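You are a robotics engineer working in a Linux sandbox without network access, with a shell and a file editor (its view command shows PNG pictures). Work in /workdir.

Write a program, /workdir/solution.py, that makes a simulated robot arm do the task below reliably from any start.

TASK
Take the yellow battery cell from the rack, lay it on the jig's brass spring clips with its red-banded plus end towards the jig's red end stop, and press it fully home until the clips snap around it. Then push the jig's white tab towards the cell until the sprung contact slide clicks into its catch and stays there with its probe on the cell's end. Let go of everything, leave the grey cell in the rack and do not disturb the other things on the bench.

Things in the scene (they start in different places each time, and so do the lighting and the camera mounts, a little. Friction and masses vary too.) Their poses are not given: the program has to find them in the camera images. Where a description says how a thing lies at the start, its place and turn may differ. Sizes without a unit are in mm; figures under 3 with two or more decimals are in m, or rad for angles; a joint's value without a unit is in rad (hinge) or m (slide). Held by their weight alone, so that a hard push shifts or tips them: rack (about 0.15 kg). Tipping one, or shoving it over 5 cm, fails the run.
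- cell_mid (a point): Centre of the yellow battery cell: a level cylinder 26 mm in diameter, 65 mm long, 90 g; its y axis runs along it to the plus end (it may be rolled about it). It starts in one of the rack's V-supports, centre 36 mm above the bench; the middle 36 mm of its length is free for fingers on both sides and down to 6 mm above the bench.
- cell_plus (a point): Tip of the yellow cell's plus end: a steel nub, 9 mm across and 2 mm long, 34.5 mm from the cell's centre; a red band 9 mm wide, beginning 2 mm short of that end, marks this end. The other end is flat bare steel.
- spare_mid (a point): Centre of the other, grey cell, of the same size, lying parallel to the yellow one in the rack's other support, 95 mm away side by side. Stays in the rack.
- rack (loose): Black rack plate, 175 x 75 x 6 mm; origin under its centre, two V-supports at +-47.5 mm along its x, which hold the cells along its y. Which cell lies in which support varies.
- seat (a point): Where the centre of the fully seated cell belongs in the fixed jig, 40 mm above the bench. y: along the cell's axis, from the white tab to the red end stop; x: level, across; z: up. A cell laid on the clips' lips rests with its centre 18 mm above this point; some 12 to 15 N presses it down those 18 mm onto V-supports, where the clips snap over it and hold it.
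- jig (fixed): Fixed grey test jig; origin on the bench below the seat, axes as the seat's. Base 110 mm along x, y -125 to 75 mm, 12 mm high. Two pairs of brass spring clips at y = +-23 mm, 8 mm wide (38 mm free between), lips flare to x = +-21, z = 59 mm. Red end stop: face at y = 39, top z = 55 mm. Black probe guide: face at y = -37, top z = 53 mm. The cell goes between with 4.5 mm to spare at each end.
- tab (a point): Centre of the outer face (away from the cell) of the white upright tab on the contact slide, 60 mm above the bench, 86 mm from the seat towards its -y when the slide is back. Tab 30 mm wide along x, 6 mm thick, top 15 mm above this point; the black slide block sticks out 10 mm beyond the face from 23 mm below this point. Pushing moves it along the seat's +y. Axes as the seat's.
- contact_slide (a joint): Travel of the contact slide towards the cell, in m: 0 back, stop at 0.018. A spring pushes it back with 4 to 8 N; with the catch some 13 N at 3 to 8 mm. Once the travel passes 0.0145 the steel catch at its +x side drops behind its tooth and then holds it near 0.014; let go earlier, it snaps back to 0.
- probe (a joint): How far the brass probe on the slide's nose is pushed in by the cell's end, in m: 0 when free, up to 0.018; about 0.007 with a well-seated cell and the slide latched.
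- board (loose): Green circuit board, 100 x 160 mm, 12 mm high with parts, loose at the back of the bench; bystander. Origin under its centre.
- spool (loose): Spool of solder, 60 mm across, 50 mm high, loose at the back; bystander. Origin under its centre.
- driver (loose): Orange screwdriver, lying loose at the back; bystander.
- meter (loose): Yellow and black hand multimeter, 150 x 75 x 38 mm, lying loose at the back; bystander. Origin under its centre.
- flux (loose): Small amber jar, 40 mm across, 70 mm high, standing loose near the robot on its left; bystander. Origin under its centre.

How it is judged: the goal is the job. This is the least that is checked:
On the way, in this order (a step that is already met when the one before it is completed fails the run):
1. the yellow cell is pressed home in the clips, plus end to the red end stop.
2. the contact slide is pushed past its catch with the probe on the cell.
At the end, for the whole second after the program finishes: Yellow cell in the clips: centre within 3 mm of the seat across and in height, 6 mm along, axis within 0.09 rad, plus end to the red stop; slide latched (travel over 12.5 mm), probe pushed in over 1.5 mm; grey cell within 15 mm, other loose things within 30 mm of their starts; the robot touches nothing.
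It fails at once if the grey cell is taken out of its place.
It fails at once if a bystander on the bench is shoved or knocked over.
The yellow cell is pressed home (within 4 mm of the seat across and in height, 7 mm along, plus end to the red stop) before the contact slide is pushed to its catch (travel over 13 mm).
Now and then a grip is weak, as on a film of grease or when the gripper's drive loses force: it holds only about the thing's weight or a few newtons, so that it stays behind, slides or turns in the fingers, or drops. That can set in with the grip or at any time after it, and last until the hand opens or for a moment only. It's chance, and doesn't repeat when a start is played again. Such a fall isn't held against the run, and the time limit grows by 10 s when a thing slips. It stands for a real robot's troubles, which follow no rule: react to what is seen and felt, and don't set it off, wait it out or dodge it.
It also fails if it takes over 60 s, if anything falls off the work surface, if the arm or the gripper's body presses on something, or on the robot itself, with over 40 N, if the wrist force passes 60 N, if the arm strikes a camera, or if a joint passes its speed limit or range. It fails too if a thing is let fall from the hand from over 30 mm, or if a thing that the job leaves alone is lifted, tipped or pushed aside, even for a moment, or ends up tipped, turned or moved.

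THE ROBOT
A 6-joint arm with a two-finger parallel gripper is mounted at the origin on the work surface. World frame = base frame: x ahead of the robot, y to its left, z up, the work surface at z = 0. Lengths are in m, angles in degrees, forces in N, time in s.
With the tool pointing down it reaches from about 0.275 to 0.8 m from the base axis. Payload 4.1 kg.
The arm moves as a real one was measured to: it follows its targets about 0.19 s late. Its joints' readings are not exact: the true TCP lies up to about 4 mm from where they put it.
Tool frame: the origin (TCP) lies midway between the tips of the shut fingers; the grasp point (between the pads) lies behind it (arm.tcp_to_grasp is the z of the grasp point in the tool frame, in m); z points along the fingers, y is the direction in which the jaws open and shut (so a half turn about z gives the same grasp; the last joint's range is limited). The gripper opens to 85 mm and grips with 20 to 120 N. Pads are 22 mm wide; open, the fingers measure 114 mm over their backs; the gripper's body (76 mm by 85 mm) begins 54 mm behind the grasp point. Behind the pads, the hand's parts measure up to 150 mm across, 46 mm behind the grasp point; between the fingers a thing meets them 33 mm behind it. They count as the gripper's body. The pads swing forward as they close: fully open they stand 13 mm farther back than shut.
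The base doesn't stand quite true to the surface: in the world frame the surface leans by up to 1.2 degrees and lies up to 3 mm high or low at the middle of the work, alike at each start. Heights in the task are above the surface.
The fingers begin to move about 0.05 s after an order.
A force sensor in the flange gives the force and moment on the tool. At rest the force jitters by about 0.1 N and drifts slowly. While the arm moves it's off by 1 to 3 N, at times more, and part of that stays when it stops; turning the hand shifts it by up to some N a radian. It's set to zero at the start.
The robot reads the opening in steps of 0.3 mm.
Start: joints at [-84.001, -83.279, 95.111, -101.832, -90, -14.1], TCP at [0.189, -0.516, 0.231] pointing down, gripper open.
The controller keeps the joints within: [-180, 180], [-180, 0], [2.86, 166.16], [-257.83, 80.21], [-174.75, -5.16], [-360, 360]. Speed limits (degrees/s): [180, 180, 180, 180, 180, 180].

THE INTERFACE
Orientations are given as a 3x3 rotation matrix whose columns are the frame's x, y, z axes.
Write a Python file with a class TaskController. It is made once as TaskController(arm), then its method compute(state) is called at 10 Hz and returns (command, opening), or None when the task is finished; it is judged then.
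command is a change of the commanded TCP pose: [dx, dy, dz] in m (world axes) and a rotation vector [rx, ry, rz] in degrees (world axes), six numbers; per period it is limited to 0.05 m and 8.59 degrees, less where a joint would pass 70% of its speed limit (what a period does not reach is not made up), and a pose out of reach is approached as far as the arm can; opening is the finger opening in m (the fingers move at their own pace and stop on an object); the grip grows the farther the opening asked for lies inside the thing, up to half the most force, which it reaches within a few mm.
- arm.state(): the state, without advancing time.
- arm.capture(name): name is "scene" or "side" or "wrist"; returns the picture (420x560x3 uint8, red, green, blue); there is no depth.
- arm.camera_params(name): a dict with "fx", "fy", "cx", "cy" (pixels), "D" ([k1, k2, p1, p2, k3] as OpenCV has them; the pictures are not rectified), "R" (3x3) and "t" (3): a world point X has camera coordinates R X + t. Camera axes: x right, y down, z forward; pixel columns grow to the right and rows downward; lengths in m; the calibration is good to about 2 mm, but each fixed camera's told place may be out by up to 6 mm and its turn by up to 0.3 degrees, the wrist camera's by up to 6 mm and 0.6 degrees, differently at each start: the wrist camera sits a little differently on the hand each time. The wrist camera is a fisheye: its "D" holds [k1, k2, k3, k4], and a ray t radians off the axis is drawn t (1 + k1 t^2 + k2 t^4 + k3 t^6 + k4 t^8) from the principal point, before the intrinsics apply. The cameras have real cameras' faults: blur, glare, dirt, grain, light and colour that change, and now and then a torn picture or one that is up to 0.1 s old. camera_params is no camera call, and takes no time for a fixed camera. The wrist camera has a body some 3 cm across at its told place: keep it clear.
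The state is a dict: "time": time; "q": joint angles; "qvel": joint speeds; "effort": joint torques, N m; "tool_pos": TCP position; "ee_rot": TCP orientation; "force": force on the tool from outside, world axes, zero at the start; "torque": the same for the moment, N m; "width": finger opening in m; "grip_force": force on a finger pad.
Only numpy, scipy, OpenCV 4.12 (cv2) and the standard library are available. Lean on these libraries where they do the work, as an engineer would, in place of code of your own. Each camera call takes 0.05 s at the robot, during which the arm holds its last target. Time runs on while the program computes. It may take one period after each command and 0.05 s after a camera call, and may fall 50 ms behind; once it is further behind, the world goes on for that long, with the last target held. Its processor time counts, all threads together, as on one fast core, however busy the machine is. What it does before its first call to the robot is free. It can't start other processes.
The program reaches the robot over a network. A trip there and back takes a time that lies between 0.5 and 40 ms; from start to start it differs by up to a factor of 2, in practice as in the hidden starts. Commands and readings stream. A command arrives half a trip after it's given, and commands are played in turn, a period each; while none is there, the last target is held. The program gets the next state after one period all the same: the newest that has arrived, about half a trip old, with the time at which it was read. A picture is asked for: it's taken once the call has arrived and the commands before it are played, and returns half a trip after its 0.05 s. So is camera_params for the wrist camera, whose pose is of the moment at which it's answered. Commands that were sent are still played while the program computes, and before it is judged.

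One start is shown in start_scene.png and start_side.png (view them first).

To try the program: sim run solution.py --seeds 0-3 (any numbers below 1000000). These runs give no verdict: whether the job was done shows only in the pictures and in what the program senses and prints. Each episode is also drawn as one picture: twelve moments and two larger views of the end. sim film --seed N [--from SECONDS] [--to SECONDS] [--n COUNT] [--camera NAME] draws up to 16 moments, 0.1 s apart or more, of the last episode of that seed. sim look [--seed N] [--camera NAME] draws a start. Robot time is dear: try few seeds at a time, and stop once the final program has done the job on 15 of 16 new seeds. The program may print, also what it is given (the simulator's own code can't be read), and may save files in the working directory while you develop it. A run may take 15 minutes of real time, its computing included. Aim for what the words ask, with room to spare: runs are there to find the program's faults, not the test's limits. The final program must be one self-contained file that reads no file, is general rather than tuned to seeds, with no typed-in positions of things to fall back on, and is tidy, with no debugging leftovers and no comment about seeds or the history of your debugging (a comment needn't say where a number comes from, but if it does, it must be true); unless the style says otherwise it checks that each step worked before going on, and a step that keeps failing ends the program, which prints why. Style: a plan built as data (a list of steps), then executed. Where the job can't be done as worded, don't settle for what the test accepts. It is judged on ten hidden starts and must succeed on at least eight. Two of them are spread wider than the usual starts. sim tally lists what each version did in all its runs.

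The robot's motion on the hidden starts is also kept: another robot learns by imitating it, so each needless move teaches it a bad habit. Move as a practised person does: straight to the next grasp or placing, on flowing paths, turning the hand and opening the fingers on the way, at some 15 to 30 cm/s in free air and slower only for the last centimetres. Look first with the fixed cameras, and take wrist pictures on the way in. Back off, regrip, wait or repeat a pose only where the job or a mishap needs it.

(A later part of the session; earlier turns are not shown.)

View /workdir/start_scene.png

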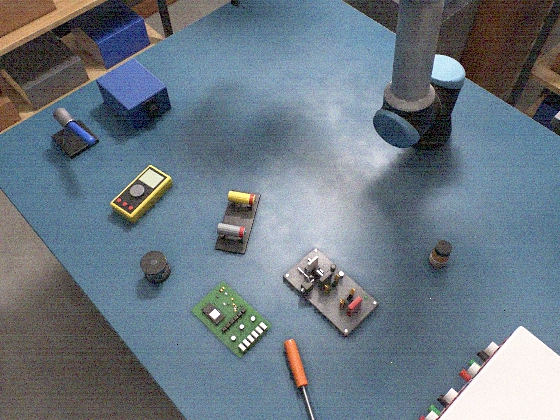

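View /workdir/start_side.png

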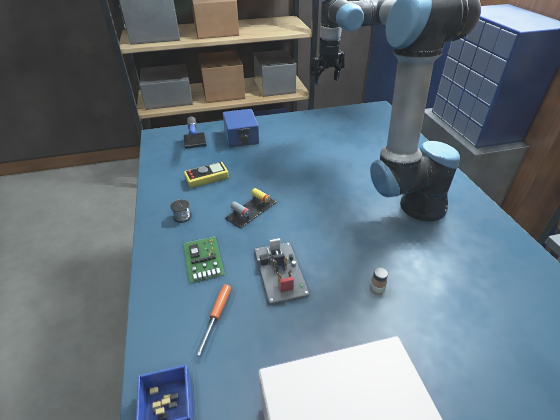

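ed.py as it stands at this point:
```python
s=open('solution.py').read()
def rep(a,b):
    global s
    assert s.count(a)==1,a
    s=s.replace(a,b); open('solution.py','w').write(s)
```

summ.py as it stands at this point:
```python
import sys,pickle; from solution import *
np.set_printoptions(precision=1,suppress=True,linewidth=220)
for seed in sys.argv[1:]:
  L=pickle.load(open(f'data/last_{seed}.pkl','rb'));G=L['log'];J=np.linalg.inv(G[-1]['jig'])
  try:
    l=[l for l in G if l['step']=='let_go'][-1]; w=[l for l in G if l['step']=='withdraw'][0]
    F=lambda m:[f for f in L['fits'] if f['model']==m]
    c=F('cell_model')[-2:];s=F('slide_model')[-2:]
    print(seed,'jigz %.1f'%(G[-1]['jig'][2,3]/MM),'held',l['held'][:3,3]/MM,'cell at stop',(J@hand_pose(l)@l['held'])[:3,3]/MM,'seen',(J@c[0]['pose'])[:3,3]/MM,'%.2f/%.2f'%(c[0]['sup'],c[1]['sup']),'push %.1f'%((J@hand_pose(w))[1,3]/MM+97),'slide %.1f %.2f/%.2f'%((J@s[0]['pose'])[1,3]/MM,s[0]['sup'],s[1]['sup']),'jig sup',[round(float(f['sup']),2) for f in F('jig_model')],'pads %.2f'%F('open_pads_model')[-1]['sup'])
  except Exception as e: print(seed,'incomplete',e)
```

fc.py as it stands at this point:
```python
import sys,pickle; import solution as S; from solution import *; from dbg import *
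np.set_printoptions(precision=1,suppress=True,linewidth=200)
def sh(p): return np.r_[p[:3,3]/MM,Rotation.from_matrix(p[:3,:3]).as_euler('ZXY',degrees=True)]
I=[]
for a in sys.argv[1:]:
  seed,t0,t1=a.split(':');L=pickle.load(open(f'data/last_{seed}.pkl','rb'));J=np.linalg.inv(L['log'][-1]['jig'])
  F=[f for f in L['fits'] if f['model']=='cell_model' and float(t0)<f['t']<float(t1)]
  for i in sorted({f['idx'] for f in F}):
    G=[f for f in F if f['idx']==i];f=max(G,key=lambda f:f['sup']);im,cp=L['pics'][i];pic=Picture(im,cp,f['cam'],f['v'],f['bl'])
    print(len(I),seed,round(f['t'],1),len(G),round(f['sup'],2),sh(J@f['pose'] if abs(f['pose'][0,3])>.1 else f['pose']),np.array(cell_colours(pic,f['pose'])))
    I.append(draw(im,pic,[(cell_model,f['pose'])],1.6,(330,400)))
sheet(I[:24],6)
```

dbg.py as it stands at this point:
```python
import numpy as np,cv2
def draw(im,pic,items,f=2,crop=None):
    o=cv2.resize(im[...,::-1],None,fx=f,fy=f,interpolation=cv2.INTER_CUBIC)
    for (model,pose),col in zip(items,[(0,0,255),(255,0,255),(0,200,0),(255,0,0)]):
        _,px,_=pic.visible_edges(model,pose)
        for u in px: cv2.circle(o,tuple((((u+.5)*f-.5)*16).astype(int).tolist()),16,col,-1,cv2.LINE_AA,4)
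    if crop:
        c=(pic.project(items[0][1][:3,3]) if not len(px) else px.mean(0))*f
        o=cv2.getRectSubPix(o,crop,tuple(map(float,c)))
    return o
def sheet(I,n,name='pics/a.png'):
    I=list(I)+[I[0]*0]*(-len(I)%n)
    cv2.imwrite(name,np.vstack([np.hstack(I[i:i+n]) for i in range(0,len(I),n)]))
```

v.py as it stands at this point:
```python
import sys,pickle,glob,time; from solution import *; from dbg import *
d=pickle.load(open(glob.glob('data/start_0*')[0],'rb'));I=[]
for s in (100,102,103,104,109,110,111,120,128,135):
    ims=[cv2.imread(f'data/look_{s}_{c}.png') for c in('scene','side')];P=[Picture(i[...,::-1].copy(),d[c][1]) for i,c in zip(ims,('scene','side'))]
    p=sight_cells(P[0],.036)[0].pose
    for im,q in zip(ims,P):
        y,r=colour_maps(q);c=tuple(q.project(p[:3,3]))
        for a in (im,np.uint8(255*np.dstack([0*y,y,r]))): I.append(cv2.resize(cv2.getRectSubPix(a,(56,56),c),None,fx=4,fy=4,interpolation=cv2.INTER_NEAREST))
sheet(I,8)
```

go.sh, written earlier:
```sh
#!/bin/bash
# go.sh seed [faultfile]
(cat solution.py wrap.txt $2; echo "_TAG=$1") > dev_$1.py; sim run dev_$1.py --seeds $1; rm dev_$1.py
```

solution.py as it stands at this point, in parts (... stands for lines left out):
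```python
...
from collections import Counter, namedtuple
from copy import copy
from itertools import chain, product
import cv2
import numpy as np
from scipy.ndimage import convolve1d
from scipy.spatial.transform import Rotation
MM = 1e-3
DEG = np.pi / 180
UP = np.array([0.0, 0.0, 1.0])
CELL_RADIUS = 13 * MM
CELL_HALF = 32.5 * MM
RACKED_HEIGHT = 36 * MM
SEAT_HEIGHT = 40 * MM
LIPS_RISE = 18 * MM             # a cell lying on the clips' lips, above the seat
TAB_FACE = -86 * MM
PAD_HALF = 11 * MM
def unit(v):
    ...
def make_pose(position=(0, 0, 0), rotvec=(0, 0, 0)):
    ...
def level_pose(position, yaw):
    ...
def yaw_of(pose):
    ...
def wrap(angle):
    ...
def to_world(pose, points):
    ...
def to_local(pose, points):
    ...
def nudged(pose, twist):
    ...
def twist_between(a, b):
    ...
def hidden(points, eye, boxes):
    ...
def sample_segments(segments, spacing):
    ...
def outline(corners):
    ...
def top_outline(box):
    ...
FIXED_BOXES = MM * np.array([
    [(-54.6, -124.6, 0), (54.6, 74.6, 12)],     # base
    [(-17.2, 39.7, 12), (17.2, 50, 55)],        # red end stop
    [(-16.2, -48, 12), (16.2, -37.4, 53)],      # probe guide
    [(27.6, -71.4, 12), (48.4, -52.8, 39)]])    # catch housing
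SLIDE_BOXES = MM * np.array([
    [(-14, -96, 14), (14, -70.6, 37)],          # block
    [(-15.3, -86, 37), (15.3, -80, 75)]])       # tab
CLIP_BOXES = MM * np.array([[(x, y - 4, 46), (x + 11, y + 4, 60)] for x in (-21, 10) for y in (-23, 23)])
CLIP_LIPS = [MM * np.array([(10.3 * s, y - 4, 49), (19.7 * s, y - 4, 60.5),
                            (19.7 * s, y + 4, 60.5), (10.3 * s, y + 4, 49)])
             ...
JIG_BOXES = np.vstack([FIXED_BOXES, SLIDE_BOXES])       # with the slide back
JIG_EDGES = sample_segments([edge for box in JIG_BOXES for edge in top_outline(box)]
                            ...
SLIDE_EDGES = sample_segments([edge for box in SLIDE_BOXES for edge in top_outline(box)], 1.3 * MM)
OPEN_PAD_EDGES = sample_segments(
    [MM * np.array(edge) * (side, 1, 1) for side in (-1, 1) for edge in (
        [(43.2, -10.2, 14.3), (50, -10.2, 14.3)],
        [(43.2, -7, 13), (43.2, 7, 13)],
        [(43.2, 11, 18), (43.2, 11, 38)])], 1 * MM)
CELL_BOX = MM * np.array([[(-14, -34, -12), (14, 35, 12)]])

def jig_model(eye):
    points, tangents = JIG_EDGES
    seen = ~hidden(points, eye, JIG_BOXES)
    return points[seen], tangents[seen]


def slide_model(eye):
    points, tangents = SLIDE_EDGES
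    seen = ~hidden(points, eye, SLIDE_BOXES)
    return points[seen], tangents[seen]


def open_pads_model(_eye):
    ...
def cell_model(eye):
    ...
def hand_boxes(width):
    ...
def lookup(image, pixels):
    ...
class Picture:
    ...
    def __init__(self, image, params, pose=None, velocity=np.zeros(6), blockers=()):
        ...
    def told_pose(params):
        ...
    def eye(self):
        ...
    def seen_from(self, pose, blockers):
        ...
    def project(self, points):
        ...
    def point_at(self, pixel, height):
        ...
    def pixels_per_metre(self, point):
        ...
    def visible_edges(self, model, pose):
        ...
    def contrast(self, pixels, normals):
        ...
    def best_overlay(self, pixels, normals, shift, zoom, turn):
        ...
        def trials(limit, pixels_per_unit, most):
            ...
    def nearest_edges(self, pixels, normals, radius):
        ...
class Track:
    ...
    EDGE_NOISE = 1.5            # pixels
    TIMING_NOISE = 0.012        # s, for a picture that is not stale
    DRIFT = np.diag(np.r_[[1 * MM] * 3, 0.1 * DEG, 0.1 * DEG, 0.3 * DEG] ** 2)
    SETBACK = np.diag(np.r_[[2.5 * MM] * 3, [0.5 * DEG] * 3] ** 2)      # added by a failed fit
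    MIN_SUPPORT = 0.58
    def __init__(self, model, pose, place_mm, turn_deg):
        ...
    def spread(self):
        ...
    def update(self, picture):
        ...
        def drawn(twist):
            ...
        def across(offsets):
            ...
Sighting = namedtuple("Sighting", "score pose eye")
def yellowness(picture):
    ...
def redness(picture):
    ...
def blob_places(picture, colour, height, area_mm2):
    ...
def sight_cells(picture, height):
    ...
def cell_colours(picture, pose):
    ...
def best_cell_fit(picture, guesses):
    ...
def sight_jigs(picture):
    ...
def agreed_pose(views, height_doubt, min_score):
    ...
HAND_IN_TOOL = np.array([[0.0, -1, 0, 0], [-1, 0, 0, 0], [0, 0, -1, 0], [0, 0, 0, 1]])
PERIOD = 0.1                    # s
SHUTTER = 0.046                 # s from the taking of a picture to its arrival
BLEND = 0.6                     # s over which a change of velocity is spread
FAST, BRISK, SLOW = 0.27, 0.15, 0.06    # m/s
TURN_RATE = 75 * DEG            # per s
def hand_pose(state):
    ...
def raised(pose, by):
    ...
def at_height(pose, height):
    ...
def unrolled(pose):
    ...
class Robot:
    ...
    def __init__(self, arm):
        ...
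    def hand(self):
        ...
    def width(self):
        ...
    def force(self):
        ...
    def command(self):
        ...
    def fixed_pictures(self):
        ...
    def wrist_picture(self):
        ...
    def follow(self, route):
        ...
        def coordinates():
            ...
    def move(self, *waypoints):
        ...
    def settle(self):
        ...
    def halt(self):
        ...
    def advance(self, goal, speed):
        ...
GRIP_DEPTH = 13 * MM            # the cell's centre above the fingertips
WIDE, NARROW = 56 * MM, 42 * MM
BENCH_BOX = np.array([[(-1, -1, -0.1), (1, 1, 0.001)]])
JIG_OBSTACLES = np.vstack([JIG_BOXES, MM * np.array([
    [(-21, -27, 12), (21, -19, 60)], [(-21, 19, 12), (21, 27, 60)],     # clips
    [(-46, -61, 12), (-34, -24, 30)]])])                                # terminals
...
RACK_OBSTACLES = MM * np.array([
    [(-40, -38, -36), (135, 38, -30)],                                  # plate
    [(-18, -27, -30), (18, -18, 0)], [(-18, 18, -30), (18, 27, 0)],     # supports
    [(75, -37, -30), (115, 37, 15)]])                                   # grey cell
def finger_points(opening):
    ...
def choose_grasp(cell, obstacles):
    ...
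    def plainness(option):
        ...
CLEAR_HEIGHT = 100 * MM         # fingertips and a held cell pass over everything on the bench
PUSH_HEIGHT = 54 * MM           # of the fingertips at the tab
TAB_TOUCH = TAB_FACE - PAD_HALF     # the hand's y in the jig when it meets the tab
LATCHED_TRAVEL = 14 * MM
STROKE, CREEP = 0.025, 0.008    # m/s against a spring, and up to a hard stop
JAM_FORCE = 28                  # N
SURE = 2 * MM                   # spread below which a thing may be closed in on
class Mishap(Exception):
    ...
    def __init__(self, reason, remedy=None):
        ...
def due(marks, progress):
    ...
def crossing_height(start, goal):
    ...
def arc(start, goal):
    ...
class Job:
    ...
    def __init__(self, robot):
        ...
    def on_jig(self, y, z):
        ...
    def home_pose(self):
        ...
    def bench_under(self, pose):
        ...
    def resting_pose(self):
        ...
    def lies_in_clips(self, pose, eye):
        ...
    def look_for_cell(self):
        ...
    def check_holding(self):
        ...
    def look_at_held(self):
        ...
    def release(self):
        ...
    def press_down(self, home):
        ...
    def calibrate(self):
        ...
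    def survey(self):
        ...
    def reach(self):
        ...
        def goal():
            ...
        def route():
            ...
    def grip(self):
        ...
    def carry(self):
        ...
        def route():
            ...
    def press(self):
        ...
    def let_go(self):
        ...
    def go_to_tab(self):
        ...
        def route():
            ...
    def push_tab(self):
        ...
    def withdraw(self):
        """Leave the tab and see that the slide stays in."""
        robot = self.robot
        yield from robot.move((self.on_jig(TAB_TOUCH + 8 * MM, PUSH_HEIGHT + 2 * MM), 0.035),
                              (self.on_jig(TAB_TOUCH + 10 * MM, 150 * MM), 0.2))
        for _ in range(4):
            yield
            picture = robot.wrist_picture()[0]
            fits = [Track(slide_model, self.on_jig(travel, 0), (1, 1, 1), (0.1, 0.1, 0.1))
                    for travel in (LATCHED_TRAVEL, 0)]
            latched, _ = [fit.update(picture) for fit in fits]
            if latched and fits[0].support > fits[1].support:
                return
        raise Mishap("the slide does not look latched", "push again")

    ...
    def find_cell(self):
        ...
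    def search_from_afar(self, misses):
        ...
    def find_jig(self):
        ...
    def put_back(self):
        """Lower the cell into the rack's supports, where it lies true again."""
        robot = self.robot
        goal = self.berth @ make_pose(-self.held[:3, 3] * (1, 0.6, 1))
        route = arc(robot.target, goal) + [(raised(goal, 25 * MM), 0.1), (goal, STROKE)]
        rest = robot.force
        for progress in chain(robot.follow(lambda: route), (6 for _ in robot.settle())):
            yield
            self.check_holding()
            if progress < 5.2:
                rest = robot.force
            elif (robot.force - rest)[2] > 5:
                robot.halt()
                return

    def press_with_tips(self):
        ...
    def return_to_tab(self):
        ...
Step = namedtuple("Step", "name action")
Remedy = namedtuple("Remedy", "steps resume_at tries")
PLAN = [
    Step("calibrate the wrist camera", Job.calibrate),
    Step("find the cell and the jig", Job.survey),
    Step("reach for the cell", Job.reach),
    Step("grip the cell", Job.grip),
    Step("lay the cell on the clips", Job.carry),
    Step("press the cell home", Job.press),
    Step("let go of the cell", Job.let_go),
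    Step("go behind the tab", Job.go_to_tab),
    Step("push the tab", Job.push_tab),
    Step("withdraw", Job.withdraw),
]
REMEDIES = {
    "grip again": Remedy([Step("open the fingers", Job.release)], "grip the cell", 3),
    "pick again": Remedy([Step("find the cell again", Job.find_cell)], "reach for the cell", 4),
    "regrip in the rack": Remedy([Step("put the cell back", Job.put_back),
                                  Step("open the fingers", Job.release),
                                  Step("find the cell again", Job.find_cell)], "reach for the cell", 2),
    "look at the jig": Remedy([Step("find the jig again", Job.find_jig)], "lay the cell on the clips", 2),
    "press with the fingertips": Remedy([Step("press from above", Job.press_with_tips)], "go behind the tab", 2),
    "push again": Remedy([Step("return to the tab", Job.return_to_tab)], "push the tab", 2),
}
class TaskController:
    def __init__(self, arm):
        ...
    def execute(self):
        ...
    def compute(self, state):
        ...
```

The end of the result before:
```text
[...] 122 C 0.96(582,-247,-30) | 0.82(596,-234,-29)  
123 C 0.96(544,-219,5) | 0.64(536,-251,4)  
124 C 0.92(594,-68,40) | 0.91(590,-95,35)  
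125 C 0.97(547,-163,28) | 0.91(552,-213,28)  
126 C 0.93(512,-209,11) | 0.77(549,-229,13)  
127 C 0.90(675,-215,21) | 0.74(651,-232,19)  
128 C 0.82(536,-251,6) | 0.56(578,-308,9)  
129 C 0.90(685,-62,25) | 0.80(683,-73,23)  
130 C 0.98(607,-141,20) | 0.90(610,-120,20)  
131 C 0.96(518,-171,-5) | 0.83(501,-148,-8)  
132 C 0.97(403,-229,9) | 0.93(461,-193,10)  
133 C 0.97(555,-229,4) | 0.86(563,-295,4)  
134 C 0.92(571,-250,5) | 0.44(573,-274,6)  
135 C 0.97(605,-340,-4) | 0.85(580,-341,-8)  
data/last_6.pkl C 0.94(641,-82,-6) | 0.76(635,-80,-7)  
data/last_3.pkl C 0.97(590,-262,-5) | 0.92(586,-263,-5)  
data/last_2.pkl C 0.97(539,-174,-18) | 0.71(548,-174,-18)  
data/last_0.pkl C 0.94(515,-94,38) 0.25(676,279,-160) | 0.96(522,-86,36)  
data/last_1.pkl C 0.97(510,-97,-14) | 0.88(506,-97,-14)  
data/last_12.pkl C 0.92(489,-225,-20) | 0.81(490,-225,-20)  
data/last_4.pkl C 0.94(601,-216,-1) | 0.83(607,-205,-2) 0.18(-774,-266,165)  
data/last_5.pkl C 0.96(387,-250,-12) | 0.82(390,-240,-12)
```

```bash
cd /workdir; python - <<'E'
from ed import rep
rep("(1, 0.6, 1)","(1, 0.4, 1)")
E
cat > f_askew.txt <<'E'
_F={}
def _fault(s,st,r,name):
    if not _F: _F['a']=1; s.job.grasp=make_pose(rotvec=(15*DEG,0,0))@s.job.grasp
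    if name=='push_tab' and 'p' not in _F:
        _F['p']=s.robot.advance; s.robot.advance=lambda g,v:_F['p'](g@make_pose((0,-.011,0)),v)
    if name=='withdraw': s.robot.advance=_F['p']
    return r
E
./go.sh 7 f_askew.txt; ./go.sh 8 f_drop25.txt; ./go.sh 9 f_drop75.txt; ./go.sh 10 f_drop90.txt;  python summ.py 7 8 9 10; python fc.py 7:3:11 8:5:11 9:5:11 10:5:11
```

View /workdir/pics/a.png

```text
seed 7: ran (26.18 s, 0.86 s of it while the program computed)
  peaks (forces smoothed over 0.04 s; joint_speed as a share of its limit): {'wrist_N': 15.64, 'joint_speed': 0.26}
  printed:
    At 'grip the cell': the cell sits askew in the fingers; remedy: regrip in the rack.
    At 'withdraw': the slide does not look latched; remedy: push again.
    Done: the cell is seated and the slide is latched.
seed 7 drawn, picture: /workdir/pics/film_13_7.png
1 run
seed 8: ran (23.13 s, 0.85 s of it while the program computed)
  peaks (forces smoothed over 0.04 s; joint_speed as a share of its limit): {'wrist_N': 23.88, 'joint_speed': 0.2}
  printed:
    At 'lay the cell on the clips': the cell is not between the fingers; remedy: pick again.
    Done: the cell is seated and the slide is latched.
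seed 8 drawn, picture: /workdir/pics/film_14_8.png
1 run
seed 9: ran (28.05 s, 1.15 s of it while the program computed)
  peaks (forces smoothed over 0.04 s; joint_speed as a share of its limit): {'wrist_N': 13.5, 'joint_speed': 0.54}
  printed:
    At 'lay the cell on the clips': the cell is not between the fingers; remedy: pick again.
    At 'reach for the cell': the fingers met something beside the cell; remedy: pick again.
    Done: the cell is seated and the slide is latched.
seed 9 drawn, picture: /workdir/pics/film_15_9.png
1 run
seed 10: ran (26.76 s, 3.67 s of it while the program computed)
  peaks (forces smoothed over 0.04 s; joint_speed as a share of its limit): {'wrist_N': 3.0, 'joint_speed': 0.42}
  printed:
    At 'lay the cell on the clips': the cell sits askew in the fingers; remedy: regrip in the rack.
    At 'put the cell back': the cell is not between the fingers; remedy: pick again.
    At 'reach for the cell': the wrist camera does not show the cell; remedy: pick again.
    At 'reach for the cell': the wrist camera does not show the cell; remedy: pick again.
    At 'reach for the cell': the wrist camera does not show the cell; remedy: pick again.
    Giving up at 'reach for the cell': the wrist camera does not show the cell.
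seed 10 drawn, picture: /workdir/pics/film_16_10.png
1 run
7 jigz -3.9 held [ 0.1  0.2 12.4] cell at stop [ 0.5  0.  40.9] seen [ 0.8  1.3 40.8] 0.95/0.73 push 4.4 slide 15.7 0.88/0.62 jig sup [0.8, 0.85, 0.81] pads 1.00
8 jigz -0.2 held [-0.5  0.5  7.7] cell at stop [ 0.  -0.  41.3] seen [ 0.4 -0.3 41.3] 0.95/0.67 push 18.9 slide 14.8 0.58/0.44 jig sup [0.8, 0.78, 0.86] pads 1.00
9 jigz -5.9 held [-0.4  1.3  4.9] cell at stop [ 0.  0. 42.] seen [ 0.4  2.2 41.2] 0.93/0.76 push 19.2 slide 14.6 0.87/0.52 jig sup [0.89, 0.9, 0.72, 0.75] pads 1.00
10 incomplete list index out of range
0 7 4.1 1 0.92 [  0.3   0.2  11.4   0.  -13.3   0. ] [22.  28.3]
1 7 8.0 16 0.99 [ -55.2 -367.1   40.1   -4.8    3.4   -0.5] [26.7 35.5]
2 7 8.1 16 0.99 [ -55.3 -367.4   40.8   -4.8    2.9   -1. ] [26.6 35. ]
3 7 8.9 1 0.94 [ -55.7 -369.    43.2   -5.2   -0.8   -0.5] [26.6 35. ]
4 7 9.0 1 0.95 [ -55.8 -369.1   43.2   -5.2   -0.7   -0.6] [26.4 35.2]
5 7 9.3 1 0.97 [ -56.  -369.5   43.    -5.2   -0.5   -0.7] [25.5 35.3]
6 8 6.8 19 0.96 [  45.  -417.2   19.7    4.6  -12.8   15.8] [-27.4  78.8]
7 8 8.4 16 0.96 [  40.  -415.5   15.9    5.3    3.7   -0.5] [32.3 47.4]
8 8 8.6 16 0.97 [  40.  -416.    16.8    5.2    2.4   -0.4] [31.4 47. ]
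9 8 9.4 1 0.97 [  39.9 -416.6   16.9    5.1    0.    -0.2] [30.5 46.3]
10 8 9.5 1 0.96 [  39.9 -416.6   17.1    5.1    0.1   -0.1] [33.  47.4]
11 8 9.9 1 0.97 [  39.9 -416.8   17.2    5.1    0.3   -0.1] [33.8 47.4]
12 9 6.1 6 0.62 [  7.3   3.9 -16.2   3.2  18.9  -2. ] [ 1.3 24.6]
13 9 7.2 13 0.54 [-4.   6.5 65.7  1.4  5.   0.7] [-2.  16.7]
14 9 9.6 20 0.95 [-177.8 -239.4   11.2   85.9   10.9    2.1] [33.8 34.1]
15 9 9.7 23 0.96 [-179.4 -240.4    7.7   85.2   13.2    2.6] [33.7 34.4]
16 9 10.6 1 0.62 [-177.  -240.1   13.9   86.6    9.2   -1.5] [33.6 31.9]
17 9 10.9 1 0.67 [-176.5 -238.5   13.7   87.9    4.9   -2.3] [32.6 31.6]
18 10 6.5 5 0.85 [ -2.7   0.6 -32.    5.5 -19.4   0.4] [35.1 34.1]
19 10 7.5 16 0.57 [-4.5  0.8 67.4  0.8 22.1 -0.4] [16.7 33.9]
20 10 8.7 18 0.73 [-2.  11.7 56.2  0.6 27.7 -0.5] [18.9 37.3]
21 10 8.8 18 0.69 [-2.  11.6 56.3  1.1 27.7 -1. ] [18.8 37.3]
22 10 10.2 1 0.48 [-1.9 11.8 57.   1.4 30.5  0. ] [21.6 -6.5]
23 10 10.3 1 0.5 [-1.9 11.8 57.   1.4 30.5  0. ] [24.4 -6.5]
24 10 10.5 1 0.49 [-1.9 11.8 57.   1.4 30.5  0. ] [25.5 -6.9]
25 10 10.6 1 0.38 [-1.9 11.8 57.   1.4 30.5  0. ] [24.4 -7.3]
26 10 10.8 1 0.33 [-1.9 11.8 57.   1.4 30.5  0. ] [23.4 -7.9]
```

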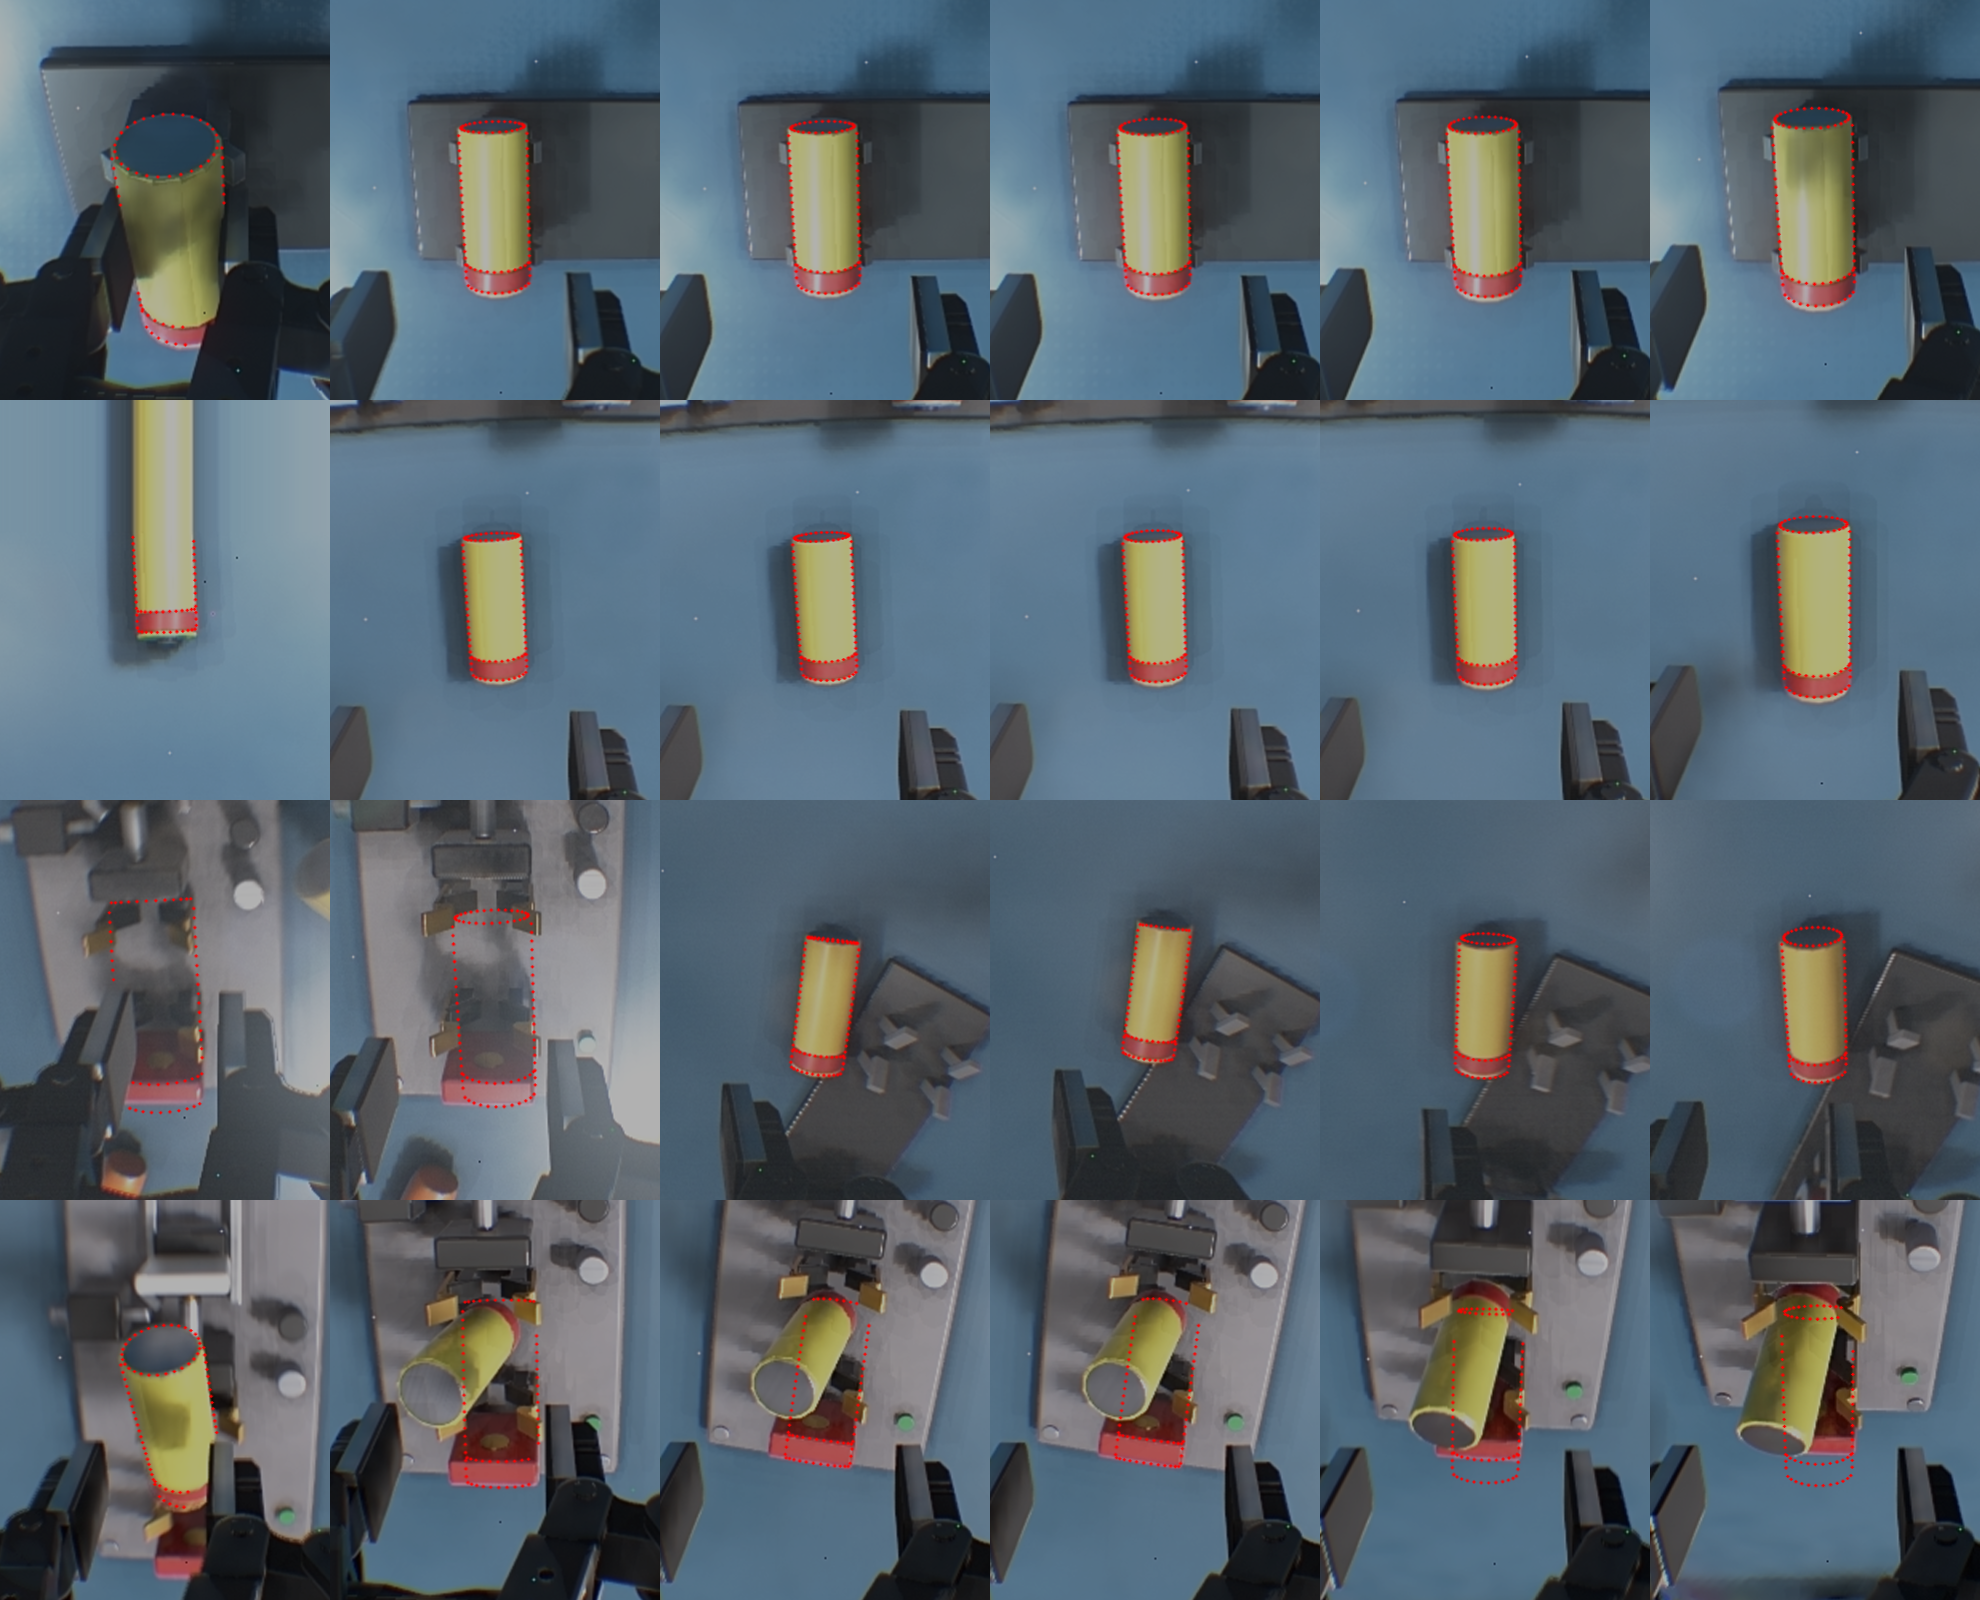

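```bash
cd /workdir; cat > v.py <<'E'
import sys,pickle; from solution import *; from dbg import *
I=[]
for s in (8,5,7,9,3,6):
  L=pickle.load(open(f'data/last_{s}.pkl','rb'))
  F=[f for f in L['fits'] if f['model']=='slide_model'];print(s,[round(float(f['sup']),2) for f in F])
  for f in (F[-2:-1] if s!=7 else [F[1],F[-2]]):
    im,cp=L['pics'][f['idx']];I.append(draw(im,Picture(im,cp,f['cam'],f['v'],f['bl']),[(slide_model,f['pose'])],4,(400,450)))
sheet(I,4)
E
python v.py; sed -n '/^class Robot/,$p' solution.py | sed -n '150,480p'
```

View /workdir/pics/a.png

```text
8 [0.58, 0.44]
5 [0.67, 0.49]
7 [0.54, 0.82, 0.52, 0.75, 0.46, 0.75, 0.47, 0.75, 0.88, 0.62]
9 [0.87, 0.52]
3 [0.81, 0.52]
6 [0.82, 0.46]
CLEAR_HEIGHT = 100 * MM         # fingertips and a held cell pass over everything on the bench
PUSH_HEIGHT = 54 * MM           # of the fingertips at the tab
TAB_TOUCH = TAB_FACE - PAD_HALF     # the hand's y in the jig when it meets the tab
LATCHED_TRAVEL = 14 * MM
STROKE, CREEP = 0.025, 0.008    # m/s against a spring, and up to a hard stop
JAM_FORCE = 28                  # N
SURE = 2 * MM                   # spread below which a thing may be closed in on


class Mishap(Exception):
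    """A step did not work. The remedy, if there is one, is a key of REMEDIES."""

    def __init__(self, reason, remedy=None):
        super().__init__(reason)
        self.remedy = remedy


def due(marks, progress):
    """Whether the progress has passed the first of the marks, which is then used up."""
    if marks and progress >= marks[0]:
        marks.pop(0)
        return True
    return False


def crossing_height(start, goal):
    """How high to go between two poses: clear of everything, unless one is over the other."""
    twist = twist_between(start, goal)
    over = np.linalg.norm(twist[:2]) < 10 * MM and np.linalg.norm(twist[3:]) < 10 * DEG
    return max(start[2, 3], goal[2, 3] + 40 * MM) if over else max(CLEAR_HEIGHT, goal[2, 3] + 60 * MM)


def arc(start, goal):
    """Four waypoints that lift the hand, take it across and end above the goal."""
    height = crossing_height(start, goal)
    out, back = at_height(start, height), at_height(goal, height)
    middle = nudged(out, twist_between(out, back) / 2)
    return [(start @ make_pose(min(15 * MM, max(height - start[2, 3], 0)) * UP), 0.1), (out, 0.2),
            (raised(middle, 0.06 * np.linalg.norm((back - out)[:3, 3])), FAST), (back, FAST)]


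class Job:
    """The steps. Each is a generator that yields once per period and raises Mishap on failure."""

    def __init__(self, robot):
        self.robot = robot
        self.cell = self.jig = None     # Tracks
        self.jig_rough = None           # the jig's pose before any wrist picture of it
        self.berth = None               # the cell's pose in the rack
        self.spare_side = 1             # sign of the grey cell's x in the berth's frame
        self.grasp = make_pose(-GRIP_DEPTH * UP)    # the hand's pose in the cell's frame
        self.grasp_opening = WIDE
        self.held = None                # the cell's pose in the hand frame
        self.felt_home = self.jammed = False        # how the last press ended

    # Helpers

    def on_jig(self, y, z):
        return self.jig.pose @ make_pose((0, y, z))

    def home_pose(self):
        """The hand's pose at which the held cell is seated."""
        return self.on_jig(0, SEAT_HEIGHT) @ np.linalg.inv(self.held)

    def bench_under(self, pose):
        """The bench's height under a pose, from those at the rack and at the jig."""
        if self.berth is None:
            return pose[2, 3] - RACKED_HEIGHT
        known = np.array([self.jig.pose[:3, 3], self.berth[:3, 3] - RACKED_HEIGHT * UP])
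        return np.average(known[:, 2], weights=1 / (np.linalg.norm(known - pose[:3, 3], axis=1) + 1 * MM))

    def resting_pose(self):
        """The cell's pose, kept out of the bench, and level unless it clearly leans."""
        pose = unrolled(self.cell.pose)
        if abs(pose[2, 1]) < np.sin(8 * DEG):
            pose = level_pose(pose[:3, 3], yaw_of(pose))
        lowest = self.bench_under(pose) + CELL_RADIUS + CELL_HALF * abs(pose[2, 1])
        return at_height(pose, max(pose[2, 3], lowest))

    def lies_in_clips(self, pose, eye):
        """Whether a cell seen at the pose is on or in the clips, the right way round."""
        middle = self.on_jig(0, SEAT_HEIGHT + LIPS_RISE / 2)
        place, eye = to_local(middle, [pose[:3, 3], eye])
        crossing = place + (eye - place) * place[2] / (place - eye)[2]
        return (abs(crossing[0]) < 5 * MM and abs(crossing[1]) < 9 * MM and abs(place[2]) < 30 * MM
                and abs(wrap(yaw_of(pose) - yaw_of(middle))) < 10 * DEG)

    def look_for_cell(self):
        """A wrist picture with the jig's parts masked."""
        picture, _ = self.robot.wrist_picture()
        picture.blockers.append((self.jig.pose, np.vstack([FIXED_BOXES[1:], CLIP_BOXES])))
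        return picture

    def check_holding(self):
        if not 20 * MM < self.robot.width < 31 * MM:
            raise Mishap("the cell is not between the fingers", "pick again")

    def look_at_held(self):
        """Measure how the cell sits in the fingers. Returns the picture, with the cell masked."""
        robot = self.robot
        picture, hand = robot.wrist_picture()
        in_hand = picture.seen_from(robot.mount, [(np.eye(4), hand_boxes(robot.width))])
        cell = Track(cell_model, self.held, (1, 4, 4), (4, 0.1, 0.5))
        if not cell.update(in_hand):
            cell = best_cell_fit(in_hand, [self.held])
        if cell is not None:
            self.held = unrolled(cell.pose)
        if abs(self.held[1, 3]) > 7 * MM or abs(self.held[2, 1]) > np.sin(12 * DEG):
            raise Mishap("the cell sits askew in the fingers", "regrip in the rack")
        picture.blockers.append((hand @ self.held, CELL_BOX))
        return picture

    def release(self):
        self.robot.opening = NARROW
        for _ in range(15):
            yield
            if self.robot.width > 28 * MM:
                return
        raise Mishap("the fingers do not open")

    def press_down(self, home):
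        """Press towards the hand pose `home`, noting whether the cell is felt to bottom out."""
        robot = self.robot
        normal = self.jig.pose[:3, 2]
        room = to_local(self.jig.pose, home[:3, 3])[2] - 16 * MM     # the fingertips stay off the base
        limit = make_pose(-min(room, 5 * MM) * normal) @ home
        rest, peak, trough = robot.force, 0.0, np.inf
        self.felt_home = self.jammed = False
        while True:
            load = (robot.force - rest) @ normal
            above = (robot.hand - home)[:3, 3] @ normal
            peak = max(peak, load)
            if load < peak - 5:     # past their narrowest the clips draw the cell in
                trough = min(trough, load)
            if load > min(trough + 7, JAM_FORCE if above > 7 * MM else 18):
                robot.halt()
                self.felt_home = above < 7 * MM and (peak - trough > 8 or load > 18)
                self.jammed = above > 12 * MM and load > JAM_FORCE
                return
            near = trough < np.inf or (robot.target - home)[:3, 3] @ normal < 7 * MM
            speed = CREEP / 2 if near and load > 10 else CREEP if near or load > 18 else STROKE
            if not robot.advance(limit, speed):
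                return
            yield

    # The steps of the plan

    def calibrate(self):
        """Find how the wrist camera sits on the hand from its view of the open pads."""
        robot = self.robot
        for _ in range(5):
            pads = Track(open_pads_model, np.eye(4), (4, 4, 4), (0.35, 0.35, 0.35))
            if pads.update(robot.wrist_picture()[0].seen_from(robot.mount, [])):
                robot.mount = np.linalg.inv(pads.pose) @ robot.mount
                return
            yield
        raise Mishap("the wrist camera does not show the finger pads")

    def survey(self):
        for _ in range(5):
            pictures = self.robot.fixed_pictures()
            cell = agreed_pose([sight_cells(p, RACKED_HEIGHT) for p in pictures], 3 * MM, 0.4)
            jig = agreed_pose([sight_jigs(p) for p in pictures], 3 * MM, 0.65)
            if cell is not None and jig is not None:
                break
            yield
        else:
            raise Mishap("the fixed cameras do not show the " + ("yellow cell" if cell is None else "jig"))
        self.cell = Track(cell_model, cell, (6, 6, 6), (0.7, 0.7, 3))
        self.jig = Track(jig_model, jig, (6, 6, 4), (0.4, 0.4, 1.5))
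        self.spare_side = max((-1, 1), key=lambda side: sum(
            cell_colours(p, cell @ make_pose((side * 95 * MM, 0, 0)))[1] for p in pictures))

    def reach(self):
        robot = self.robot
        start = robot.target

        def goal():
            return self.resting_pose() @ self.grasp

        def route():
            grasp = goal()
            above = grasp @ make_pose((height - grasp[2, 3]) / grasp[2, 2] * UP)
            return [(make_pose(swoop) @ above, FAST), (above, 0.2),
                    (grasp @ make_pose(25 * MM * UP), 0.12), (grasp, SLOW if self.berth is None else STROKE)]

        height = crossing_height(start, goal())
        back = (start - goal())[:3, 3] * (1, 1, 0)
        swoop = min(np.linalg.norm(back) / 2, 0.06) * (unit(back) + 0.7 * UP)
        robot.opening = self.grasp_opening
        marks, rest = [1.3, 2.1, 2.7], robot.force
        for progress in chain(robot.follow(route), (4 for _ in robot.settle())):
            yield
            if due(marks, progress) or (not marks and self.cell.spread > SURE):
                self.cell.update(self.look_for_cell())
            if progress < 3:
                rest = robot.force
            elif self.cell.spread > SURE:
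                raise Mishap("the wrist camera does not show the cell", "pick again")
            elif (robot.force - rest)[2] > 8:
                robot.halt()
                raise Mishap("the fingers met something beside the cell", "pick again")
        if self.berth is None:
            self.berth = unrolled(self.cell.pose)
            self.jig.pose = self.jig_rough = at_height(self.jig.pose, self.berth[2, 3] - RACKED_HEIGHT)

    def grip(self):
        robot = self.robot
        robot.opening = 12 * MM
        for _ in range(10):
            yield
            if robot.state["grip_force"] > 20 and robot.width < 31 * MM:
                break
        self.check_holding()
        if robot.state["grip_force"] < 10:
            raise Mishap("the grip is weak", "grip again")
        self.held = make_pose(np.linalg.inv(self.grasp)[:3, 3])
        self.look_at_held()

    def carry(self):
        """Ends with the cell still sinking, just over the clips' lips."""
        robot = self.robot
        start = robot.target

        def route():
            home = self.home_pose()
            return arc(start, home) + [(raised(home, LIPS_RISE + 12 * MM), 0.1), (home, STROKE)]

        marks = [4.0, 4.5, 4.95]
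        for progress in robot.follow(route):
            yield
            self.check_holding()
            if due(marks, progress) or (not marks and self.jig.spread > SURE):
                self.jig.update(self.look_at_held())
            if progress > 5.1 and self.jig.spread > SURE:
                raise Mishap("the wrist camera does not show the jig", "look at the jig")
            if progress > 5.33:
                return

    def press(self):
        yield from self.press_down(self.home_pose())

    def let_go(self):
        yield from self.release()
        if not self.felt_home:
            raise Mishap("the cell was not felt to go home", "pick again")

    def go_to_tab(self):
        """Checks the cell on the way up, and ends with the fingers moving, just short of the tab."""
        robot = self.robot
        start = robot.target

        def route():
            return [(at_height(start, self.on_jig(0, 80 * MM)[2, 3]), BRISK),
                    (self.on_jig(-25 * MM, 96 * MM), 0.2), (self.on_jig(TAB_TOUCH - 13 * MM, 96 * MM), 0.2),
                    (self.on_jig(TAB_TOUCH - 8 * MM, PUSH_HEIGHT), 0.12),
                    (self.on_jig(TAB_TOUCH + 8 * MM, PUSH_HEIGHT), STROKE)]

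        marks, shut = [1.0, 1.5, 2.0], [1.0]
        for progress in robot.follow(route):
            yield
            if due(shut, progress):
                robot.opening = 0.0
            if due(marks, progress):
                picture, seat = self.look_for_cell(), self.on_jig(0, SEAT_HEIGHT)
                fits = [Track(cell_model, raised(seat, rise), (1.5, 2.5, 2), (1, 1, 1)) for rise in (0, LIPS_RISE)]
                seated, _ = [fit.update(picture) for fit in fits]
                if seated and fits[0].support > fits[1].support:
                    marks = []
                elif not marks:
                    raise Mishap("the cell does not look seated", "pick again")
            if progress > 4.4:
                return

    def push_tab(self):
        """Push the slide through its catch until its stop is felt."""
        robot = self.robot
        limit = self.on_jig(TAB_TOUCH + 22 * MM, PUSH_HEIGHT)
        rest, lightest = robot.force, np.inf
        while True:
            load = (rest - robot.force) @ self.jig.pose[:3, 1]
            travel, asked = to_local(self.jig.pose, [robot.hand[:3, 3], robot.target[:3, 3]])[:, 1] - TAB_TOUCH
            if travel > 12 * MM:
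                lightest = min(lightest, load)
            if load > min(lightest + 4.5, JAM_FORCE):
                robot.halt()
                return
            if not robot.advance(limit, STROKE if asked < 13 * MM and load < 20 else CREEP):
                return
            yield

    def withdraw(self):
        """Leave the tab and see that the slide stays in."""
        robot = self.robot
        yield from robot.move((self.on_jig(TAB_TOUCH + 8 * MM, PUSH_HEIGHT + 2 * MM), 0.035),
                              (self.on_jig(TAB_TOUCH + 10 * MM, 150 * MM), 0.2))
        for _ in range(4):
            yield
            picture = robot.wrist_picture()[0]
            fits = [Track(slide_model, self.on_jig(travel, 0), (1, 1, 1), (0.1, 0.1, 0.1))
                    for travel in (LATCHED_TRAVEL, 0)]
            latched, _ = [fit.update(picture) for fit in fits]
            if latched and fits[0].support > fits[1].support:
                return
        raise Mishap("the slide does not look latched", "push again")

    # The steps of the remedies

    def find_cell(self):
        """Rise, find the cell wherever it has come to rest, and choose how to take it."""
        robot = self.robot
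        robot.opening = max(robot.opening, NARROW)
        yield from robot.move((at_height(robot.target, max(robot.target[2, 3], CLEAR_HEIGHT)), BRISK))
        robot.opening = WIDE
        last, misses = None, 0
        for _ in range(16):
            yield from robot.settle()
            picture = self.look_for_cell()
            guesses = [s.pose for s in sight_cells(picture, 20 * MM)]
            guesses += [self.cell.pose, self.on_jig(0, SEAT_HEIGHT + LIPS_RISE / 2)]
            fit = best_cell_fit(picture, guesses)
            if fit is not None:
                self.cell = fit
                if last is not None and np.linalg.norm((fit.pose - last.pose)[:2, 3]) < 1.5 * MM:
                    break
            else:
                yield from self.search_from_afar(misses)
                misses += 1
            last = fit
            yield
        else:
```

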